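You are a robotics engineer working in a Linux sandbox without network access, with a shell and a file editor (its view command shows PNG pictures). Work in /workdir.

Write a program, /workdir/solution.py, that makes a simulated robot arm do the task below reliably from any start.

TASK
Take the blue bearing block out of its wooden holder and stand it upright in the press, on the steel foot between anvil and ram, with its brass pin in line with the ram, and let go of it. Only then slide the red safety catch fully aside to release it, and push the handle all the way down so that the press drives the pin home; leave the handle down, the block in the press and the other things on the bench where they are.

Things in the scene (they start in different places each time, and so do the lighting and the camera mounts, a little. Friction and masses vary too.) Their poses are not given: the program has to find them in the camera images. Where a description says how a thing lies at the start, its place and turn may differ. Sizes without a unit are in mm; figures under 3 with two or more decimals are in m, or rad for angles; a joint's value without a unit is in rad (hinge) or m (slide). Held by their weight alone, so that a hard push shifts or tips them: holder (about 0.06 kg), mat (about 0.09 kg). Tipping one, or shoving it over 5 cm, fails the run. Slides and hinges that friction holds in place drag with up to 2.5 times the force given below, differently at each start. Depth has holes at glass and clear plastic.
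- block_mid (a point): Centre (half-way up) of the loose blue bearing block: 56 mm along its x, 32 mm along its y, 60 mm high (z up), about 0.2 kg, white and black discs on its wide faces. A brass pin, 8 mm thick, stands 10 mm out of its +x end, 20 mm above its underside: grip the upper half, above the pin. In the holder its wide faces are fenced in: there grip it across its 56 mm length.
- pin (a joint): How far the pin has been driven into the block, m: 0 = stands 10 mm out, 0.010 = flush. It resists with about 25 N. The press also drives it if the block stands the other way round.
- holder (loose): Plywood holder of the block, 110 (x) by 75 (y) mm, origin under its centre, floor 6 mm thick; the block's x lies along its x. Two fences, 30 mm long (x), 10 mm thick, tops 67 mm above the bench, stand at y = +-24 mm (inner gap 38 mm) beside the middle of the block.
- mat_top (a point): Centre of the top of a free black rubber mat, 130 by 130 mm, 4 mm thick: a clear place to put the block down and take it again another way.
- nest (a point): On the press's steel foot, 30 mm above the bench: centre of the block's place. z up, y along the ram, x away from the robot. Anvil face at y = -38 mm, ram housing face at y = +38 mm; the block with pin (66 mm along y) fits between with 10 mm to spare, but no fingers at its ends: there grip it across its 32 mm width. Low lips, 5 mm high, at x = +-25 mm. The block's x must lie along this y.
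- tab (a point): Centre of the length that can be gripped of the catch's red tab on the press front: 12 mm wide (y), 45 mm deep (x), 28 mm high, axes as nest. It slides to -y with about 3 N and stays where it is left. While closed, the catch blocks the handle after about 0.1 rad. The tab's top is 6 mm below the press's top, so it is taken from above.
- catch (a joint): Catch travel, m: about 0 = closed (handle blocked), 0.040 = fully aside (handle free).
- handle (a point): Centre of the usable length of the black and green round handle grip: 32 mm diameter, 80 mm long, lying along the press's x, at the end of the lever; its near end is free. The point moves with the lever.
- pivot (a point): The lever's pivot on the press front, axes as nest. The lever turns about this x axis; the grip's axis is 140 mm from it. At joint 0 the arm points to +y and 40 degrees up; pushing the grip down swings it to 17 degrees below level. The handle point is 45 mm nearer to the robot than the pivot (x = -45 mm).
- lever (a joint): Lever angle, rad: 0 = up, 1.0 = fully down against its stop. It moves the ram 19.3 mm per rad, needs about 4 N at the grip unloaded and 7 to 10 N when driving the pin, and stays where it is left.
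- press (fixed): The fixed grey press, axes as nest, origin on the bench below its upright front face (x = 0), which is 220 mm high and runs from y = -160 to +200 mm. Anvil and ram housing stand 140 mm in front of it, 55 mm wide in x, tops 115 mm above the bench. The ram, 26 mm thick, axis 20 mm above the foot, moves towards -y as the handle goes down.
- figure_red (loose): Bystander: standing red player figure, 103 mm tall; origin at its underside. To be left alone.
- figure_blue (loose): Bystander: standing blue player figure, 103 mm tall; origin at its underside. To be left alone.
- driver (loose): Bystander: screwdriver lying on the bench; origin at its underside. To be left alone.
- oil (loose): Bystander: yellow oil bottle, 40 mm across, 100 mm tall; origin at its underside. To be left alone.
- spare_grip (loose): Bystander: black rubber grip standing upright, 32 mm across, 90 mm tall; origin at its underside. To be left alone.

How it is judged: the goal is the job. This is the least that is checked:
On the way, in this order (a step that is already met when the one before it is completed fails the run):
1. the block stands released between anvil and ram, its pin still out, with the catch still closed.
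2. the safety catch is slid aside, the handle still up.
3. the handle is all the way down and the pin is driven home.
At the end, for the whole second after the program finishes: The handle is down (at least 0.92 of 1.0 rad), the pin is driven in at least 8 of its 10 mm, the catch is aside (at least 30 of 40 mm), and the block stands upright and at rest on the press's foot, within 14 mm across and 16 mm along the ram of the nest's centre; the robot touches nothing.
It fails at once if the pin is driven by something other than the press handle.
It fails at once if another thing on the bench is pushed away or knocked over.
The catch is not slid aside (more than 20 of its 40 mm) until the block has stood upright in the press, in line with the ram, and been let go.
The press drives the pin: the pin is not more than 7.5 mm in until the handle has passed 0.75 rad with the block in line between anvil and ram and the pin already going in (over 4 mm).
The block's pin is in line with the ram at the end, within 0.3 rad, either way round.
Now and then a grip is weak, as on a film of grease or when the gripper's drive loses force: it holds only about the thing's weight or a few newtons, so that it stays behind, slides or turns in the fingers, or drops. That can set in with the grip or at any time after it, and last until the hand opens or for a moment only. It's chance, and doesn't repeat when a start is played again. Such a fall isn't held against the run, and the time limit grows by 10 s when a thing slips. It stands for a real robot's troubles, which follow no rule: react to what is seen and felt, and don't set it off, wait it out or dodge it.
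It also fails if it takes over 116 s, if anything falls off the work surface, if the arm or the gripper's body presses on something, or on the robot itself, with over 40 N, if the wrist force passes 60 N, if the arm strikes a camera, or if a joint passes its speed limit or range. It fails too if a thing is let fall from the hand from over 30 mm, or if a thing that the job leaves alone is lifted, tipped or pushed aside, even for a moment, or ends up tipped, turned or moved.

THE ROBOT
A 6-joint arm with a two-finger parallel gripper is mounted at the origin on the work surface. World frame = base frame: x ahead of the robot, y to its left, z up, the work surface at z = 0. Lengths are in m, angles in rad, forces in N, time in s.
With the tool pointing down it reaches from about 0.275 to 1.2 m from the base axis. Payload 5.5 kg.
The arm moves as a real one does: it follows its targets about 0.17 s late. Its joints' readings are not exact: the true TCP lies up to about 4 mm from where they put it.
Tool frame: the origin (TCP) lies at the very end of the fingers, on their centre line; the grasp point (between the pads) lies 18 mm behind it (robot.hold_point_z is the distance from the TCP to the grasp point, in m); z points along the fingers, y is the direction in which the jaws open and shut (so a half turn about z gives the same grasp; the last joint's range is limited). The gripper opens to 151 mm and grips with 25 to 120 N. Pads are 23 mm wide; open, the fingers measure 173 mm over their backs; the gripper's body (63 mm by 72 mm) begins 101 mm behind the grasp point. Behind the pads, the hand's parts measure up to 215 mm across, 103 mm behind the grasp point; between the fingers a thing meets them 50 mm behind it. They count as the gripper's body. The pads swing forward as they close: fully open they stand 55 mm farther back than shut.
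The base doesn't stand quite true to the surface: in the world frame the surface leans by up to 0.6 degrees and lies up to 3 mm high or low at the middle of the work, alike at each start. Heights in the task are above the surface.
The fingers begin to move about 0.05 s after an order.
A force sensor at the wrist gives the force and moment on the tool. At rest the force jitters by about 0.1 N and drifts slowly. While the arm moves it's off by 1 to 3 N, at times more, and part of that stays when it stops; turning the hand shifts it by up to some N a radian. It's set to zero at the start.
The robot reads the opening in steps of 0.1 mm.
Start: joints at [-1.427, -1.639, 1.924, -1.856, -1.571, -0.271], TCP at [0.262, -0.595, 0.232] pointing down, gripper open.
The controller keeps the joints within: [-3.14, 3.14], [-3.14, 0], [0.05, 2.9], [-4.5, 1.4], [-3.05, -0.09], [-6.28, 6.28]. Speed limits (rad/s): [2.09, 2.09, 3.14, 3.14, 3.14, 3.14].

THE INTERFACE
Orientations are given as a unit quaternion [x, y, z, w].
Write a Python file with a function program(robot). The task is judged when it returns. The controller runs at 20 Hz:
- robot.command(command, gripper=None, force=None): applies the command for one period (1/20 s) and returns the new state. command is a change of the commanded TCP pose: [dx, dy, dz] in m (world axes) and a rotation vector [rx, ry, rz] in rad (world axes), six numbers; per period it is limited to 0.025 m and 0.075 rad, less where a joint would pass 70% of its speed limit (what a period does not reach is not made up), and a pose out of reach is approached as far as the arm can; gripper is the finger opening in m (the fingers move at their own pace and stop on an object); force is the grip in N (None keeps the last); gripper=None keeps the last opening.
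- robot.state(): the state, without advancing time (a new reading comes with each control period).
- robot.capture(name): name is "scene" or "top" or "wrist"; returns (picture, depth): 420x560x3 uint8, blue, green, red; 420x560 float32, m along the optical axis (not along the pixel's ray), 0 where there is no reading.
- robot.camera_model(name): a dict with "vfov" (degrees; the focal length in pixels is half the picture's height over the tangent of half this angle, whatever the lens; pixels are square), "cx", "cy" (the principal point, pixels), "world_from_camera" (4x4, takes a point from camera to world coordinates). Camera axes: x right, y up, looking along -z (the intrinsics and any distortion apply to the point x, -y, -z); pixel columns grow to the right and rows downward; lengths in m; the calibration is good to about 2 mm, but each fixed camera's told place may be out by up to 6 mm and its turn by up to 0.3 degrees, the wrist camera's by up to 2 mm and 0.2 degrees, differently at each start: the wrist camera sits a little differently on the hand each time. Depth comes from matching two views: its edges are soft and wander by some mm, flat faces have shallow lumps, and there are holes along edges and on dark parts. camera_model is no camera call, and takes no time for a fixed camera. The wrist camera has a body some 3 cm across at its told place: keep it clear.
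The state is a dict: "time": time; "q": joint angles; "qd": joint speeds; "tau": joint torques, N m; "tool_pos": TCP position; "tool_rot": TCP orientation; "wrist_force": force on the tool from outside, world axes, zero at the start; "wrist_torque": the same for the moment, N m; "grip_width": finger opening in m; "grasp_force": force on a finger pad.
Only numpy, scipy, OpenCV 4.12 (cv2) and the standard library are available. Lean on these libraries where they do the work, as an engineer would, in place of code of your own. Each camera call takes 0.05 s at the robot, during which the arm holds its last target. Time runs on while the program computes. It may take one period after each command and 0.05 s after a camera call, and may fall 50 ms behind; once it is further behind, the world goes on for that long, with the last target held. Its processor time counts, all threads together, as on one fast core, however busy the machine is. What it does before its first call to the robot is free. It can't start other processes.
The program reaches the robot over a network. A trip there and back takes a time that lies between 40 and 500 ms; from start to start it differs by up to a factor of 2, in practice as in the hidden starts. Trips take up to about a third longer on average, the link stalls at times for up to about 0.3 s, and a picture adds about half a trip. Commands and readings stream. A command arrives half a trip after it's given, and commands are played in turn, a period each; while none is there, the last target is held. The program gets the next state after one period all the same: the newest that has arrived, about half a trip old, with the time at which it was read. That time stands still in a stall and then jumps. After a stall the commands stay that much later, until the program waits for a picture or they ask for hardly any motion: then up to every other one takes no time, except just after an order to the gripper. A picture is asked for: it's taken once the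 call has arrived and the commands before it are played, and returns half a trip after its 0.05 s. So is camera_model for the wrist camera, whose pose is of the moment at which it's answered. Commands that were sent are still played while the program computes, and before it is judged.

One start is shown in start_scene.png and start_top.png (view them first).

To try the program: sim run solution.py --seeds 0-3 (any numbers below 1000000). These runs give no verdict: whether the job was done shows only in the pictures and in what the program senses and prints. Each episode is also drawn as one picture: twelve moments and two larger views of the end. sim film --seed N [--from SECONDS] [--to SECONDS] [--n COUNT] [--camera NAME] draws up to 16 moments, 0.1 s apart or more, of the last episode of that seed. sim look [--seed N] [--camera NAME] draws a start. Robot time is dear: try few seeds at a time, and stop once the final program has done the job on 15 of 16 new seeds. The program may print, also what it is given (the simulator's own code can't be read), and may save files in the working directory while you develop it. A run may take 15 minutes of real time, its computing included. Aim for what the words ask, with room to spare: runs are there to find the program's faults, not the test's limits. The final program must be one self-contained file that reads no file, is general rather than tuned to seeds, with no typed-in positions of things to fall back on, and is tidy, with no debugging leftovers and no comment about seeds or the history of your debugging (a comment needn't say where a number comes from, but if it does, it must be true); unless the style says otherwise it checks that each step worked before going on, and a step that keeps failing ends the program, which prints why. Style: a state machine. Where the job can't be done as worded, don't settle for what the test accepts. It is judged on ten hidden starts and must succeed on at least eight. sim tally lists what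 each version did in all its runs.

View /workdir/start_scene.png

View /workdir/start_top.png

```bash
cd /workdir; ls -la; sim --help; sim run --help; sim look --help; sim film --help; nproc; python3 -c "import matplotlib; print(matplotlib.__version__)"
```

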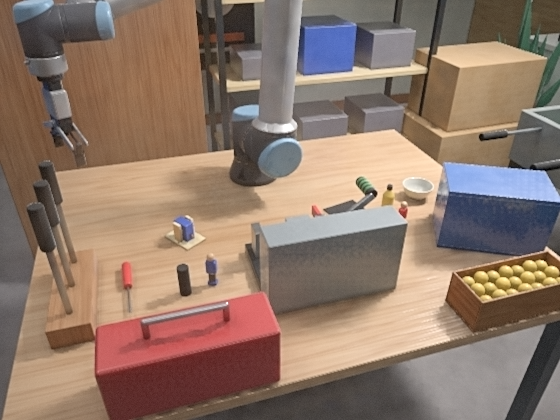

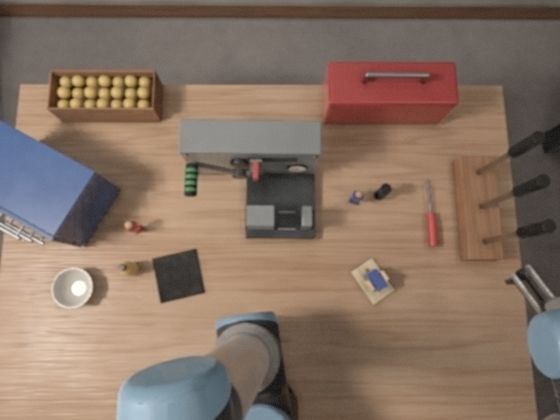

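```text
total 624
drwxr-xr-x  3 agent agent   4096 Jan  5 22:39 .
drwxr-xr-x 23 root  root    4096 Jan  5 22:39 ..
drwxr-xr-x  2 agent agent   4096 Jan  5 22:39 pics
-rw-r--r--  1 agent agent 337606 Jan  1  1970 start_scene.png
-rw-r--r--  1 agent agent 284709 Jan  1  1970 start_top.png
usage: sim [-h] {run,look,film,tally} ...

positional arguments:
  {run,look,film,tally}

options:
  -h, --help            show this help message and exit
usage: sim run [-h] [--seeds SEEDS] [--film] program

positional arguments:
  program

options:
  -h, --help     show this help message and exit
  --seeds SEEDS
  --film
usage: sim look [-h] [--seed SEED] [--camera CAMERA]

options:
  -h, --help       show this help message and exit
  --seed SEED
  --camera CAMERA
usage: sim film [-h] [--seed SEED] [--from START] [--to STOP] [--n N]
                [--camera CAMERA]

options:
  -h, --help       show this help message and exit
  --seed SEED
  --from START
  --to STOP
  --n N
  --camera CAMERA
4
Traceback (most recent call last):
  File "<string>", line 1, in <module>
    import matplotlib; print(matplotlib.__version__)
    ^^^^^^^^^^^^^^^^^
ModuleNotFoundError: No module named 'matplotlib'
```

```bash
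cd /workdir; ls pics; for s in 1 2 3 4 5 6 7 8; do sim look --seed $s --camera top; done; sim look --seed 1 --camera wrist; ls pics; sim tally
```

```text
picture: /workdir/pics/look_1.png
picture: /workdir/pics/look_2.png
picture: /workdir/pics/look_3.png
picture: /workdir/pics/look_4.png
picture: /workdir/pics/look_5.png
picture: /workdir/pics/look_6.png
picture: /workdir/pics/look_7.png
picture: /workdir/pics/look_8.png
picture: /workdir/pics/look_9.png
look_1.png
look_2.png
look_3.png
look_4.png
look_5.png
look_6.png
look_7.png
look_8.png
look_9.png
no runs yet
```

```bash
cd /workdir; python3 -c "
import cv2,numpy as np
I=[cv2.imread(f'pics/look_{i}.png') for i in range(1,10)]
print(I[0].shape)
cv2.imwrite('m.png',np.vstack([np.hstack(I[i:i+3]) for i in (0,3,6)]))"
```

View /workdir/m.png

```text
(420, 560, 3)
```

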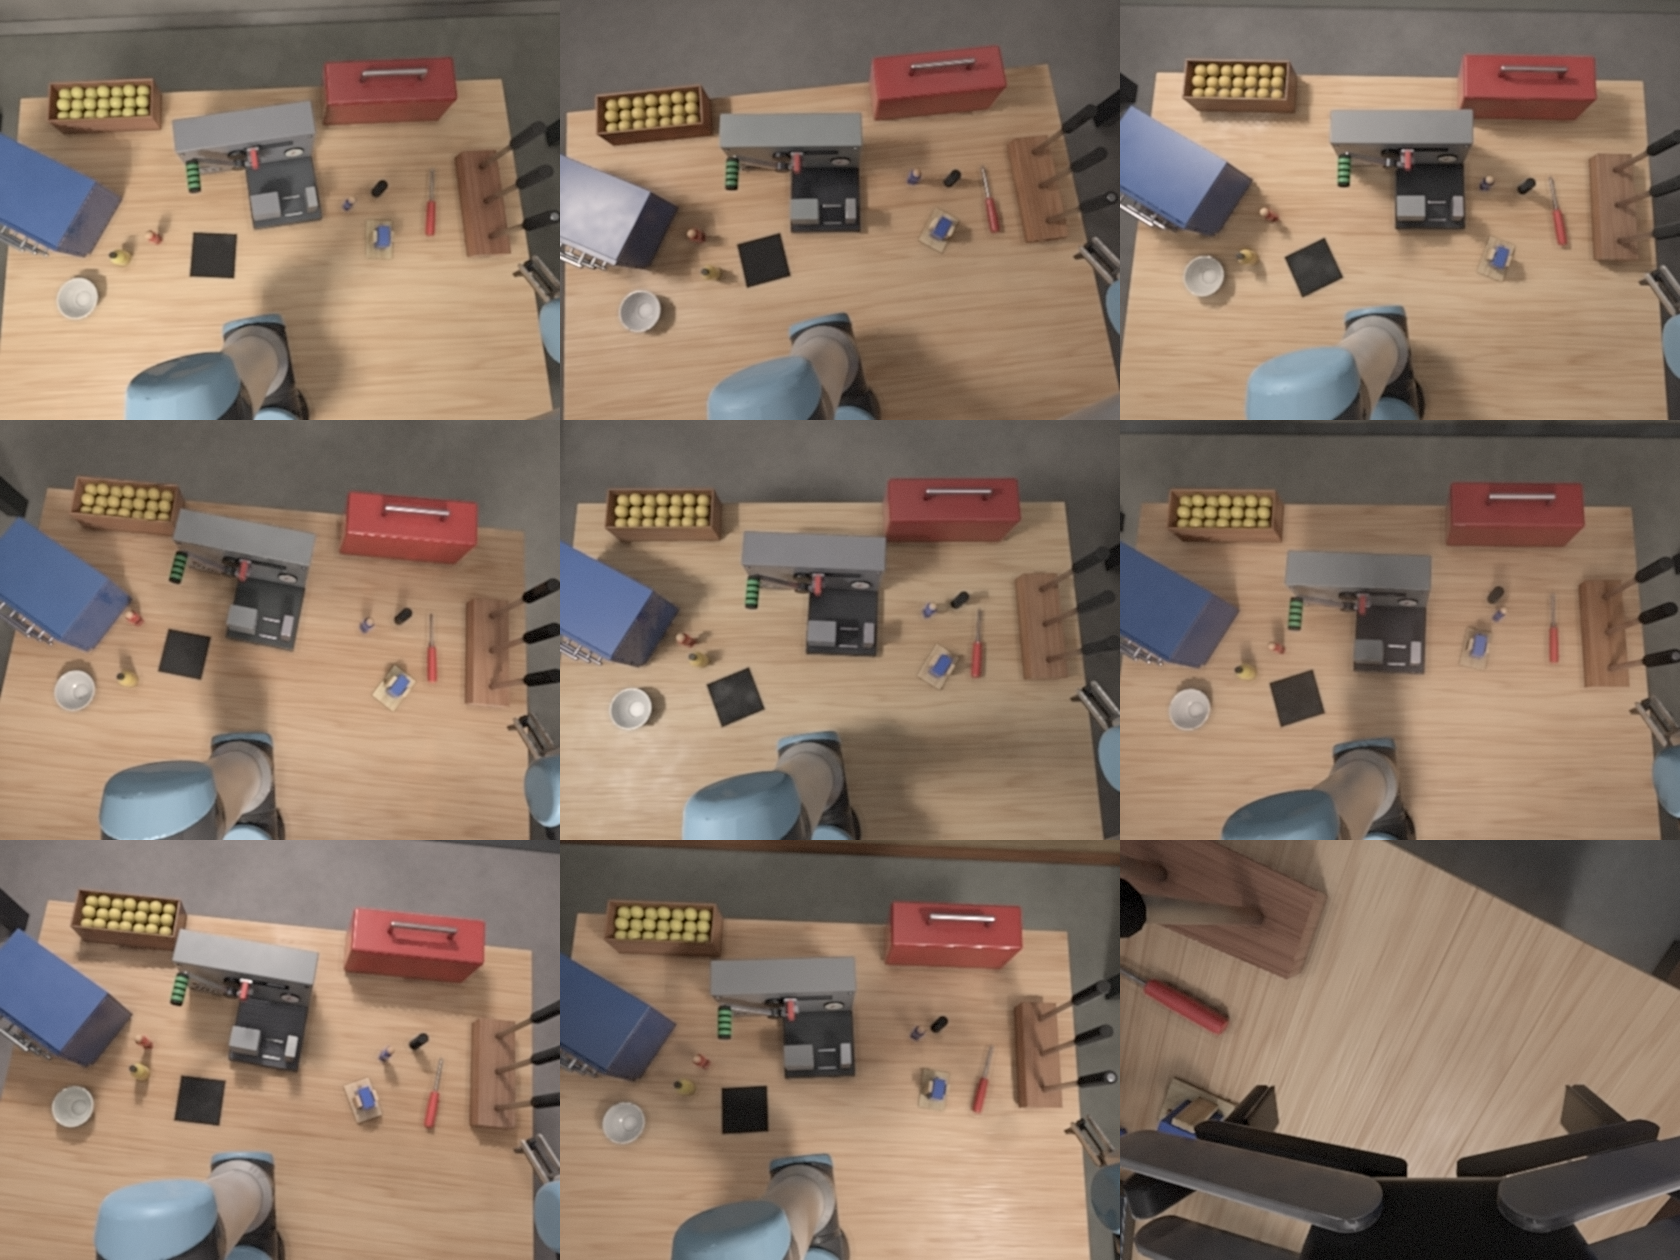

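```bash
cd /workdir; mkdir -p d; cat > probe.py <<'E'
import numpy as np, pickle, time
def program(robot):
    out={}
    print(robot.state(), robot.hold_point_z, [a for a in dir(robot) if not a.startswith('_')])
    for n in ('top','scene','wrist'):
        out[n]=(robot.capture(n),robot.camera_model(n)); print(n,robot.state()['time'],out[n][1])
    out['s']=robot.state()
    k=int(out['top'][0][0].sum())%100000
    print('key',k)
    pickle.dump(out,open(f'/workdir/d/p{k}.pkl','wb'))
E
sim run probe.py --seeds 0-5 | tee log0 | head -60; ls d; grep key log0
```

```text
seed 0: ran (2.61 s)
  peaks (forces smoothed over 0.04 s; joint_speed as a share of its limit): {'wrist_N': 0.03, 'joint_speed': 0.0}
  printed:
    {'time': 0.0, 'q': array([-1.42701932, -1.6387106 ,  1.92423709, -1.85629258, -1.57079929,
           -0.27105064]), 'qd': array([ 2.66560818e-04, -1.91461399e-04, -8.04159103e-05, -7.19158474e-04,
           -7.50368491e-04, -1.91066019e-04]), 'tau': array([ 5.20775898e-02, -4.07168976e+01, -4.70715556e+01, -4.54284025e+00,
           -9.96452335e-03,  1.29465334e-02]), 'tool_pos': array([ 0.26193689, -0.5948778 ,  0.23199185]), 'tool_rot': array([ 8.37565581e-01, -5.46336799e-01, -1.11049555e-05, -1.03703469e-05]), 'wrist_force': array([0., 0., 0.]), 'wrist_torque': array([-5.09248747e-05, -7.16529256e-04,  4.33435999e-04]), 'grasp_force': 0.0, 'grip_width': 0.150763} 0.018 ['PlanningError', 'camera_model', 'capture', 'command', 'hold_point_z', 'state']
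    top 0.25 {'vfov': 49.90598764604615, 'cx': 280.89209463252985, 'cy': 205.33217325938708, 'world_from_camera': array([[-0.00729771,  0.97947064, -0.20145473,  0.3092449 ],
           [-0.99995769, -0.00601957,  0.00695646, -0.04221171],
           [ 0.00560098,  0.20149697,  0.97947312,  1.27415595],
           [ 0.        ,  0.        ,  0.        ,  1.        ]])}
    scene 0.625 {'vfov': 48.307487298483444, 'cx': 280.1977863118574, 'cy': 209.03403773275988, 'world_from_camera': array([[ 0.31831647, -0.53900429,  0.77983908,  1.54024664],
           [ 0.94798143,  0.17889256, -0.26330335, -0.37582131],
           [ 0.00241423,  0.82308677,  0.56791051,  0.8897284 ],
           [ 0.        ,  0.        ,  0.        ,  1.        ]])}
    wrist 1.1833 {'vfov': 61.54062196816668, 'cx': 278.02450750046546, 'cy': 209.06367094931787, 'world_from_camera': array([[-9.15305490e-01,  3.81213980e-01,  1.29968312e-01,
             3.09991383e-01],
           [-4.02759195e-01, -8.65581004e-01, -2.97581176e-01,
            -6.68318442e-01],
           [-9.44002647e-04, -3.24723616e-01,  9.45808480e-01,
             4.54980585e-01],
           [ 0.00000000e+00,  0.00000000e+00,  0.00000000e+00,
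             1.00000000e+00]])}
    key 35478
seed 1: ran (2.56 s)
  peaks (forces smoothed over 0.04 s; joint_speed as a share of its limit): {'wrist_N': 0.03, 'joint_speed': 0.0}
  printed:
    {'time': 0.0, 'q': array([-1.42699576, -1.63868901,  1.92420423, -1.85631603, -1.57079264,
           -0.27098832]), 'qd': array([-1.60291314e-04,  1.09439584e-04,  1.06242907e-05, -4.87948960e-04,
            4.37427752e-04,  3.47523346e-04]), 'tau': array([ 5.91258853e-02, -4.07595186e+01, -4.70554690e+01, -4.53801337e+00,
            2.59520219e-02,  3.02129297e-02]), 'tool_pos': array([ 0.26195768, -0.59489984,  0.23200308]), 'tool_rot': array([ 8.37554993e-01, -5.46353030e-01,  2.86138068e-06,  4.60460349e-07]), 'wrist_force': array([0., 0., 0.]), 'wrist_torque': array([0.00830498, 0.00553634, 0.00312941]), 'grasp_force': 0.0, 'grip_width': 0.150763} 0.018 ['PlanningError', 'camera_model', 'capture', 'command', 'hold_point_z', 'state']
    top 0.2417 {'vfov': 49.90598764604615, 'cx': 280.89209463252985, 'cy': 205.33217325938708, 'world_from_camera': array([[-0.04109198,  0.97696495, -0.20940614,  0.29165995],
           [-0.9991397 , -0.04135244,  0.00313623, -0.03155607],
           [-0.00559547,  0.20935486,  0.97782372,  1.29510743],
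           [ 0.        ,  0.        ,  0.        ,  1.        ]])}
    scene 0.6 {'vfov': 48.307487298483444, 'cx': 280.1977863118574, 'cy': 209.03403773275988, 'world_from_camera': array([[ 0.33972824, -0.51706474,  0.78563909,  1.54318408],
           [ 0.94050351,  0.1812999 , -0.28737345, -0.39738669],
           [ 0.00615439,  0.83652519,  0.5478939 ,  0.85144961],
           [ 0.        ,  0.        ,  0.        ,  1.        ]])}
    wrist 1.1583 {'vfov': 61.54062196816668, 'cx': 278.02450750046546, 'cy': 209.06367094931787, 'world_from_camera': array([[-9.15305474e-01,  3.81214022e-01,  1.29968297e-01,
             3.09992137e-01],
           [-4.02759230e-01, -8.65581004e-01, -2.97581128e-01,
            -6.68318485e-01],
           [-9.44009100e-04, -3.24723567e-01,  9.45808498e-01,
             4.54984107e-01],
           [ 0.00000000e+00,  0.00000000e+00,  0.00000000e+00,
             1.00000000e+00]])}
    key 4615
seed 2: ran (2.65 s)
  peaks (forces smoothed over 0.04 s; joint_speed as a share of its limit): {'wrist_N': 0.03, 'joint_speed': 0.0}
  printed:
    {'time': 0.0, 'q': array([-1.42696405, -1.6386882 ,  1.92421938, -1.85629477, -1.57081827,
           -0.27096942]), 'qd': array([-0.00023727, -0.00027595,  0.00093025, -0.00023955,  0.00013834,
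           -0.00064494]), 'tau': array([ 5.21943522e-02, -4.07881689e+01, -4.70728258e+01, -4.54348820e+00,
           -7.01529316e-03, -2.34671984e-02]), 'tool_pos': array([ 0.26196397, -0.59487623,  0.23198991]), 'tool_rot': array([ 8.37558493e-01, -5.46347665e-01, -1.90527314e-05, -5.03722094e-06]), 'wrist_force': array([0., 0., 0.]), 'wrist_torque': array([-0.00012749,  0.00120653,  0.00090984]), 'grasp_force': 0.0, 'grip_width': 0.150763} 0.018 ['PlanningError', 'camera_model', 'capture', 'command', 'hold_point_z', 'state']
    top 0.2833 {'vfov': 49.90598764604615, 'cx': 280.89209463252985, 'cy': 205.33217325938708, 'world_from_camera': array([[-0.11079536,  0.97249031, -0.20490728,  0.30306944],
           [-0.99382682, -0.10722794,  0.02846783, -0.01457981],
           [ 0.0057129 ,  0.20679645,  0.97836731,  1.30039263],
           [ 0.        ,  0.        ,  0.        ,  1.        ]])}
    scene 0.625 {'vfov': 48.307487298483444, 'cx': 280.1977863118574, 'cy': 209.03403773275988, 'world_from_camera': array([[ 0.31492193, -0.53062704,  0.78693018,  1.55960834],
p12247.pkl
p35478.pkl
p38124.pkl
p4615.pkl
p70153.pkl
p8523.pkl
    key 35478
    key 4615
    key 70153
    key 38124
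```

```bash
cd /workdir; ls -tr d; cat > u.py <<'E'
import numpy as np, cv2, pickle, glob, os
from scipy.spatial.transform import Rotation as Rot
np.set_printoptions(precision=4,suppress=True,linewidth=160)
def cloud(d,m):
    f=210/np.tan(np.radians(m['vfov'])/2)
    v,u=np.mgrid[:420,:560]
    P=np.stack([(u-m['cx'])/f*d,-(v-m['cy'])/f*d,-d],-1)
    T=m['world_from_camera']; return P@T[:3,:3].T+T[:3,3]
def zc(P,d,lo=-.01,hi=.25):
    c=cv2.applyColorMap(np.clip((P[...,2]-lo)/(hi-lo)*255,0,255).astype(np.uint8),cv2.COLORMAP_TURBO); c[d==0]=0; return c
E
python3 -c "
from u import *
o=pickle.load(open('d/p35478.pkl','rb'))
(I,d),m=o['top'];P=cloud(d,m)
a=np.hstack([I[90:320,110:460],zc(P,d)[90:320,110:460]]);a=cv2.resize(a,None,fx=2.4,fy=2.4,interpolation=cv2.INTER_CUBIC)
for n,(u,v) in dict(mat=(178,275),blk=(375,279),top=(250,135),ram=(260,215),tab=(256,168),h=(191,180),chis=(530,185),ch2=(545,228),box=(40,170)).items(): print(n,P[v,u],I[v,u])
(I,d),m=o['wrist'];P=cloud(d,m)
b=cv2.resize(np.hstack([I,zc(P,d)]),None,fx=1.5,fy=1.5)
cv2.imwrite('m.png',np.vstack([a,b]))
s=o['s'];R=Rot.from_quat(s['tool_rot']).as_matrix();T=m['world_from_camera'];print(R,R.T@T[:3,:3],R.T@(T[:3,3]-s['tool_pos']),sep='\n')
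"
```

View /workdir/m.png

```text
p38124.pkl
p4615.pkl
p70153.pkl
p35478.pkl
p12247.pkl
p8523.pkl
mat [ 0.3749  0.2383 -0.0046] [143 174 215]
blk [ 0.3597 -0.3121  0.0016] [116 143 178]
top [0.7207 0.0281 0.1736] [66 68 71]
ram [0.5374 0.0076 0.0324] [65 67 72]
tab [0.6799 0.0203 0.0123] [122 142 170]
h [ 0.6505  0.2117 -0.0084] [146 176 214]
chis [ 0.5512 -0.6024  0.3051] [40 42 46]
ch2 [ 0.4489 -0.6006  0.3435] [35 37 40]
box [0.6232 0.5437 0.198 ] [175 127 105]
[[ 0.403  -0.9152 -0.    ]
 [-0.9152 -0.403   0.    ]
 [-0.     -0.     -1.    ]]
[[-0.0003  0.9458  0.3247]
 [ 1.     -0.0001  0.001 ]
 [ 0.0009  0.3247 -0.9458]]
[ 0.0865 -0.0144 -0.223 ]
```

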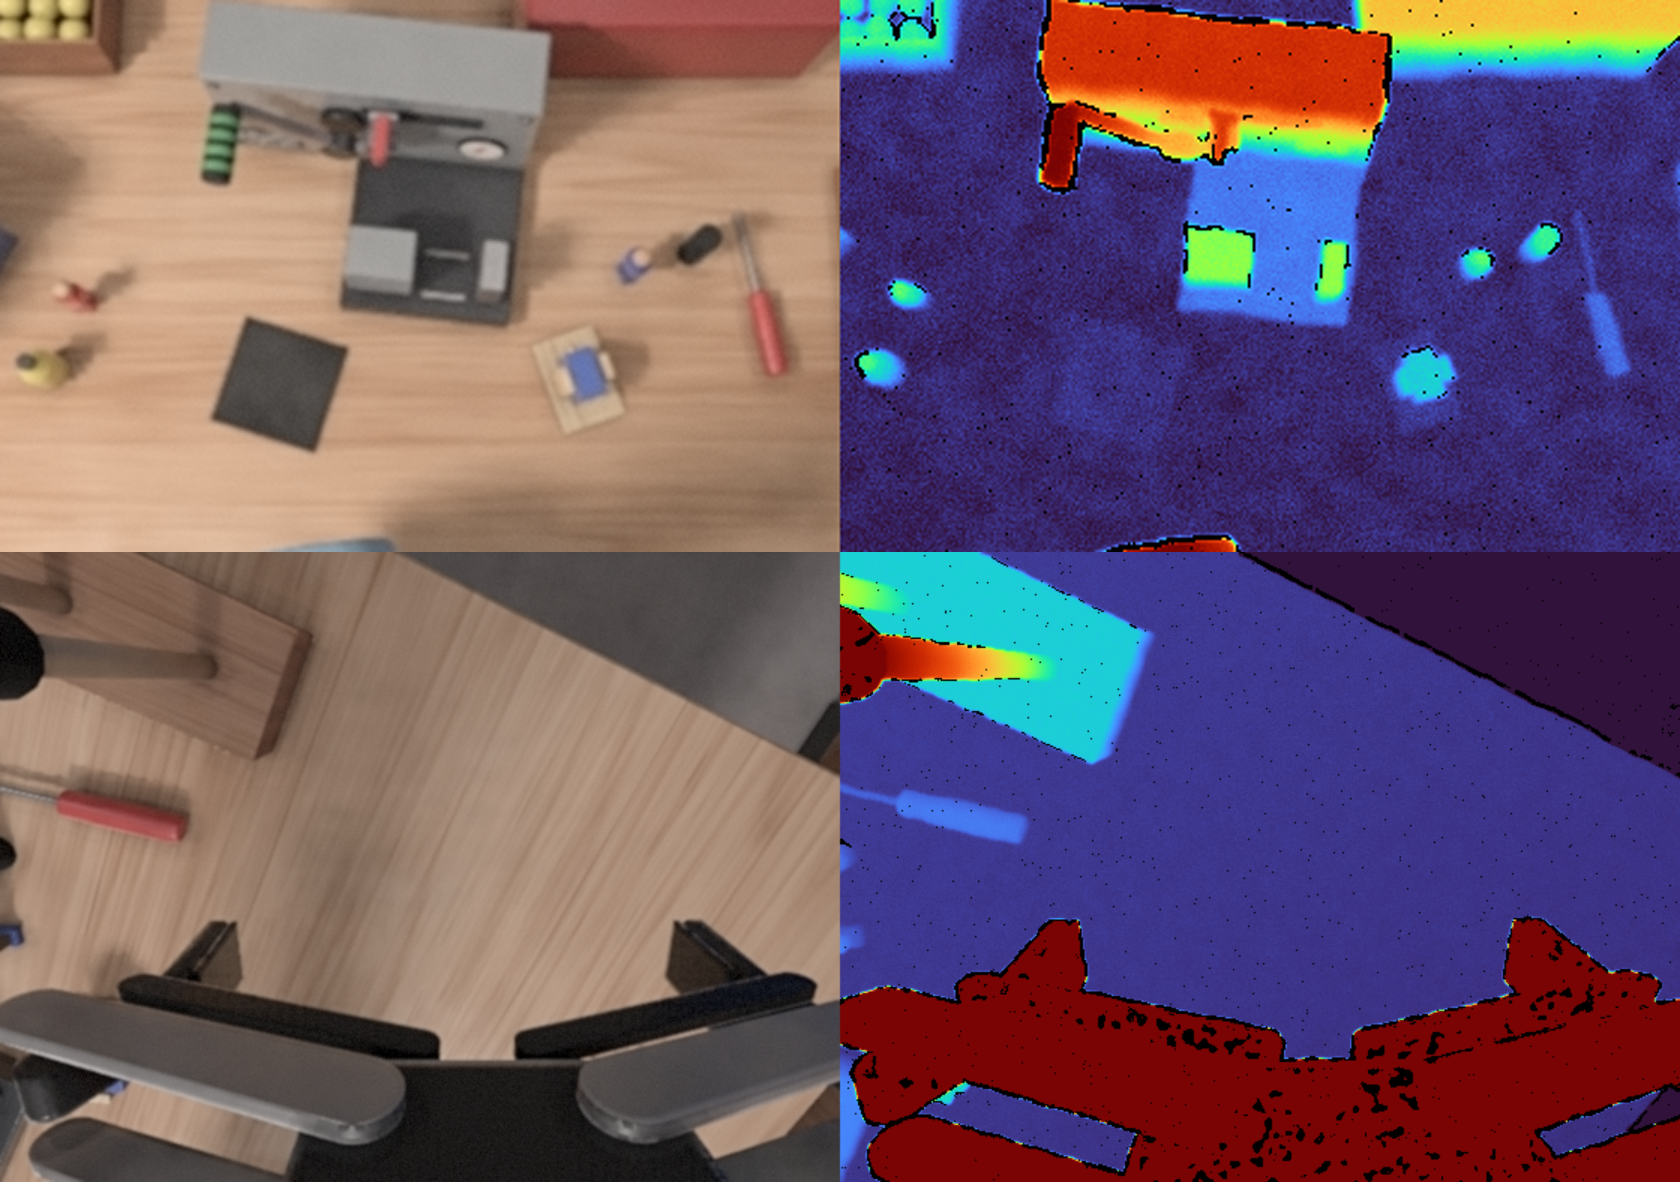

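```bash
cd /workdir; cat > t1.py <<'E'
from u import *
from scipy import ndimage as ni
for fn in sorted(glob.glob('d/p*.pkl')):
    o=pickle.load(open(fn,'rb'));(I,d),m=o['top'];P=cloud(d,m);H=cv2.cvtColor(I,cv2.COLOR_BGR2HSV)
    ok=(d>0)&(P[...,0]>.2)&(P[...,0]<.9)&(abs(P[...,1])<.55)
    Q=P[ok&(abs(P[...,2])<.015)];c=np.linalg.lstsq(np.c_[Q[:,:2],np.ones(len(Q))],Q[:,2],rcond=None)[0]
    h=P[...,2]-P[...,:2]@c[:2]-c[2]; V=np.median(H[ok&(abs(h)<.01)],0)
    print(fn,c,V)
    for n,M in dict(press=ok&(abs(h-.22)<.008)&(H[...,1]<60),mat=ok&(h<.015)&(H[...,2]<.45*V[2])&(H[...,1]<70),blue=ok&(abs(H[...,0]-115.)<15)&(H[...,1]>80)&(h<.12),green=ok&(abs(H[...,0]-70.)<20)&(H[...,1]>70)&(h>.1),red=ok&((H[...,0]<8)|(H[...,0]>170))&(H[...,1]>90)&(h>.195)).items():
        M=ni.binary_closing(M);L,k=ni.label(M)
        for i in range(1,k+1):
            s=(L==i)&(d>0)
            if s.sum()<25: continue
            r=cv2.minAreaRect(P[s][:,:2].astype('f4'));print('  ',n,s.sum(),np.r_[r[0],r[1],r[2]],np.median(h[s]).round(3),np.median(H[s],0))
(I,d),m=o['wrist'];P=cloud(d,m);s=o['s'];R=Rot.from_quat(s['tool_rot']).as_matrix();Q=((P-s['tool_pos'])@R)[(d>0)&(d<.22)&(np.mgrid[:420,:560][0]>230)]
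for z in np.arange(-.17,0,.01):
    q=Q[(Q[:,2]>z)&(Q[:,2]<z+.01)]
    if len(q): print(round(z,2),len(q),q.min(0),q.max(0))
E
python3 t1.py
```

```text
d/p12247.pkl [ 0.0028 -0.0033 -0.0057] [ 14.  88. 189.]
   press 4249 [ 0.7469  0.0865  0.352   0.091  83.3299] 0.219 [ 15.   9. 135.]
   press 42 [ 0.6813  0.1988  0.0311  0.0121 77.277 ] 0.22 [  9.   44.5 102. ]
   press 64 [ 0.2485 -0.0253  0.0344  0.0136 24.9086] 0.222 [101.  34. 116.]
   mat 1499 [ 0.4629  0.2435  0.1142  0.1154 85.2382] 0.002 [13. 28. 58.]
   blue 133 [ 0.4219 -0.3683  0.0234  0.0454 55.1371] 0.066 [113. 101. 172.]
   green 28 [ 0.6605  0.2308  0.0151  0.0106 80.8797] 0.248 [57.5 92.  66.5]
   green 59 [ 0.637   0.234   0.0161  0.0266 81.0873] 0.248 [58. 89. 73.]
   red 90 [ 0.6634  0.0785  0.0165  0.0421 85.4602] 0.209 [  1.  115.  143.5]
d/p35478.pkl [ 0.0041 -0.0018 -0.0037] [ 13.  88. 192.]
   press 4566 [ 0.7602 -0.0122  0.3556  0.0936 83.8454] 0.22 [ 18.   8. 161.]
   press 49 [ 0.6961  0.1043  0.0352  0.0137 78.9428] 0.219 [ 11.  55. 112.]
   press 76 [ 0.2566 -0.0221  0.0497  0.0192 32.9469] 0.223 [103.5  28.   96.5]
   mat 143 [ 0.5603  0.4591  0.0084  0.1407 60.8602] 0.007 [143.  38.  73.]
   mat 1725 [ 0.4457  0.1039  0.1186  0.1183 72.0405] 0.003 [13. 24. 77.]
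   blue 134 [ 0.4482 -0.2466  0.0445  0.0241 17.1951] 0.066 [114. 101. 171.]
   green 26 [ 0.6743  0.135   0.0185  0.0073 85.4458] 0.25 [57.5 84.  85. ]
   green 27 [ 0.6586  0.1378  0.0187  0.0092 76.2792] 0.25 [57. 83. 97.]
   red 82 [ 0.6763 -0.0188  0.0149  0.0398 81.4014] 0.21 [  1.  115.5 186. ]
d/p38124.pkl [ 0.0029 -0.0064  0.0005] [ 15.  84. 190.]
   press 4516 [ 0.7075 -0.0192  0.09    0.3528  1.0913] 0.22 [ 13.  12. 154.]
   press 36 [ 0.6304  0.0895  0.035   0.0125 78.9902] 0.22 [12.  52.5 92. ]
   press 51 [ 0.2551 -0.0249  0.0333  0.011  21.034 ] 0.222 [90. 28. 97.]
   press 28 [ 0.2399  0.0945  0.0085  0.0281 80.0987] 0.222 [ 95.   18.5 145. ]
   mat 172 [ 0.5279  0.4662  0.0069  0.1839 60.5819] 0.007 [ 9. 45. 65.]
   mat 1627 [ 0.3629  0.223   0.116   0.118  27.2217] 0.003 [16. 22. 62.]
   blue 141 [ 0.3996 -0.297   0.024   0.0463 66.4935] 0.066 [114. 105. 141.]
   green 30 [ 0.6051  0.1151  0.0181  0.0118 87.5972] 0.251 [58.  84.  94.5]
   green 30 [ 0.5885  0.1124  0.0185  0.0122 74.8128] 0.252 [58.  87.  92.5]
   green 28 [ 0.5703  0.1141  0.0171  0.0122 88.8507] 0.252 [57.  85.5 95.5]
   red 68 [ 0.6282 -0.0364  0.0142  0.0413 80.3659] 0.208 [  1. 110. 177.]
d/p4615.pkl [ 0.0036  0.0019 -0.0059] [ 15.  86. 196.]
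   press 4248 [0.7326 0.0522 0.09   0.3516 6.1276] 0.219 [  0.   7. 145.]
   press 58 [0.6458 0.1472 0.0173 0.0376 1.3392] 0.221 [ 14.  47. 105.]
   press 73 [ 0.2376 -0.0211  0.0581  0.0116 19.3571] 0.224 [20. 32. 55.]
   press 29 [ 0.2324  0.1082  0.0096  0.0321 79.5983] 0.221 [ 23.  12. 162.]
   mat 1546 [ 0.4326  0.1648  0.1145  0.1138 85.1963] 0.003 [15. 30. 60.]
   blue 131 [ 0.4594 -0.3133  0.0231  0.0426 86.4454] 0.064 [113.  97. 150.]
   green 31 [ 0.6188  0.1766  0.0181  0.0178 19.2211] 0.251 [58. 86. 93.]
   green 57 [ 0.5902  0.1728  0.025   0.0196 11.5527] 0.253 [ 57.  85. 100.]
   red 63 [0.6519 0.0306 0.0407 0.0132 3.7453] 0.208 [  1. 116. 192.]
d/p70153.pkl [ 0.0072 -0.003  -0.0012] [ 14.  89. 169.]
   press 4375 [ 0.7365  0.0593  0.3549  0.091  85.0733] 0.219 [ 23.   8. 137.]
   press 31 [ 0.6708  0.1706  0.0271  0.0079 82.2229] 0.219 [13. 55. 91.]
   press 39 [ 0.2635 -0.0236  0.0292  0.01   23.2914] 0.221 [30. 26. 72.]
   mat 40 [ 0.5969  0.4374  0.0056  0.0525 63.119 ] 0.01 [ 7.  44.5 48. ]
   mat 79 [ 0.5162  0.4815  0.0051  0.1044 61.7452] 0.008 [ 8. 46. 45.]
   mat 1529 [0.4414 0.1857 0.1121 0.1125 8.5177] 0.003 [12. 29. 45.]
   blue 145 [ 0.4688 -0.3217  0.0247  0.0493 49.3456] 0.065 [115. 113. 120.]
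   green 29 [0.6452 0.2052 0.0116 0.0167 0.9577] 0.249 [57. 80. 77.]
   red 71 [ 0.6533  0.0536  0.0126  0.0426 77.3284] 0.21 [  1. 111. 152.]
d/p8523.pkl [ 0.0041 -0.0028 -0.005 ] [ 15.  80. 169.]
   press 4492 [ 0.7084  0.0228  0.353   0.0903 86.957 ] 0.219 [170.   6. 130.]
   press 59 [ 0.6367  0.1436  0.0455  0.0158 74.2167] 0.219 [11. 49. 79.]
   press 75 [ 0.2451 -0.0232  0.0499  0.0146 17.1143] 0.223 [45. 32. 55.]
   press 40 [ 0.2331  0.0996  0.0083  0.0401 84.4506] 0.222 [ 91.   25.  139.5]
   mat 256 [ 0.5385  0.4631  0.0139  0.179  59.7009] 0.004 [123.  34.  59.]
   mat 1684 [ 0.3608  0.2514  0.1169  0.1203 20.9781] 0.003 [15.  21.  60.5]
   blue 166 [ 0.4353 -0.3233  0.0265  0.0534 54.1122] 0.066 [114.  113.5 138.5]
   green 31 [ 0.6136  0.166   0.0191  0.0099 83.4228] 0.247 [60. 86. 87.]
   green 34 [0.5944 0.1665 0.013  0.0193 0.7097] 0.247 [60.  87.5 93. ]
   green 33 [ 0.5804  0.1685  0.0197  0.0127 87.2184] 0.246 [59. 87. 86.]
   red 82 [ 0.6246  0.0136  0.0139  0.0425 79.1916] 0.209 [  0. 114. 160.]
-0.17 4299 [ 0.0123 -0.0364 -0.1653] [ 0.0191  0.036  -0.16  ]
-0.16 9877 [ 0.0017 -0.0396 -0.16  ] [ 0.0225  0.0435 -0.15  ]
-0.15 11238 [-0.0102 -0.0679 -0.15  ] [ 0.023   0.0653 -0.14  ]
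-0.14 11891 [-0.0213 -0.0977 -0.14  ] [ 0.0225  0.0824 -0.13  ]
-0.13 11393 [-0.033  -0.1111 -0.13  ] [ 0.0225  0.0896 -0.12  ]
-0.12 5206 [-0.0423 -0.1178 -0.12  ] [ 0.0221  0.0967 -0.11  ]
-0.11 2777 [-0.0504 -0.1266 -0.11  ] [ 0.0188  0.1048 -0.1   ]
-0.1 1008 [-0.0677 -0.135  -0.1   ] [ 0.0148  0.1121 -0.09  ]
-0.09 907 [-0.0713 -0.1454 -0.09  ] [ 0.0134  0.1228 -0.08  ]
-0.08 996 [-0.0903 -0.1551 -0.08  ] [ 0.0134  0.1254 -0.07  ]
-0.07 1013 [-0.1018 -0.1594 -0.07  ] [ 0.0134  0.1322 -0.06  ]
-0.06 445 [-0.0815 -0.1716 -0.06  ] [ 0.013   0.1573 -0.05  ]
-0.05 45 [-0.0378 -0.145  -0.0498] [ 0.0087  0.1343 -0.0404]
-0.04 36 [-0.0417 -0.1424 -0.0399] [ 0.0046  0.1498 -0.0301]
-0.03 20 [-0.022  -0.104  -0.0299] [ 0.0001  0.1153 -0.022 ]
```

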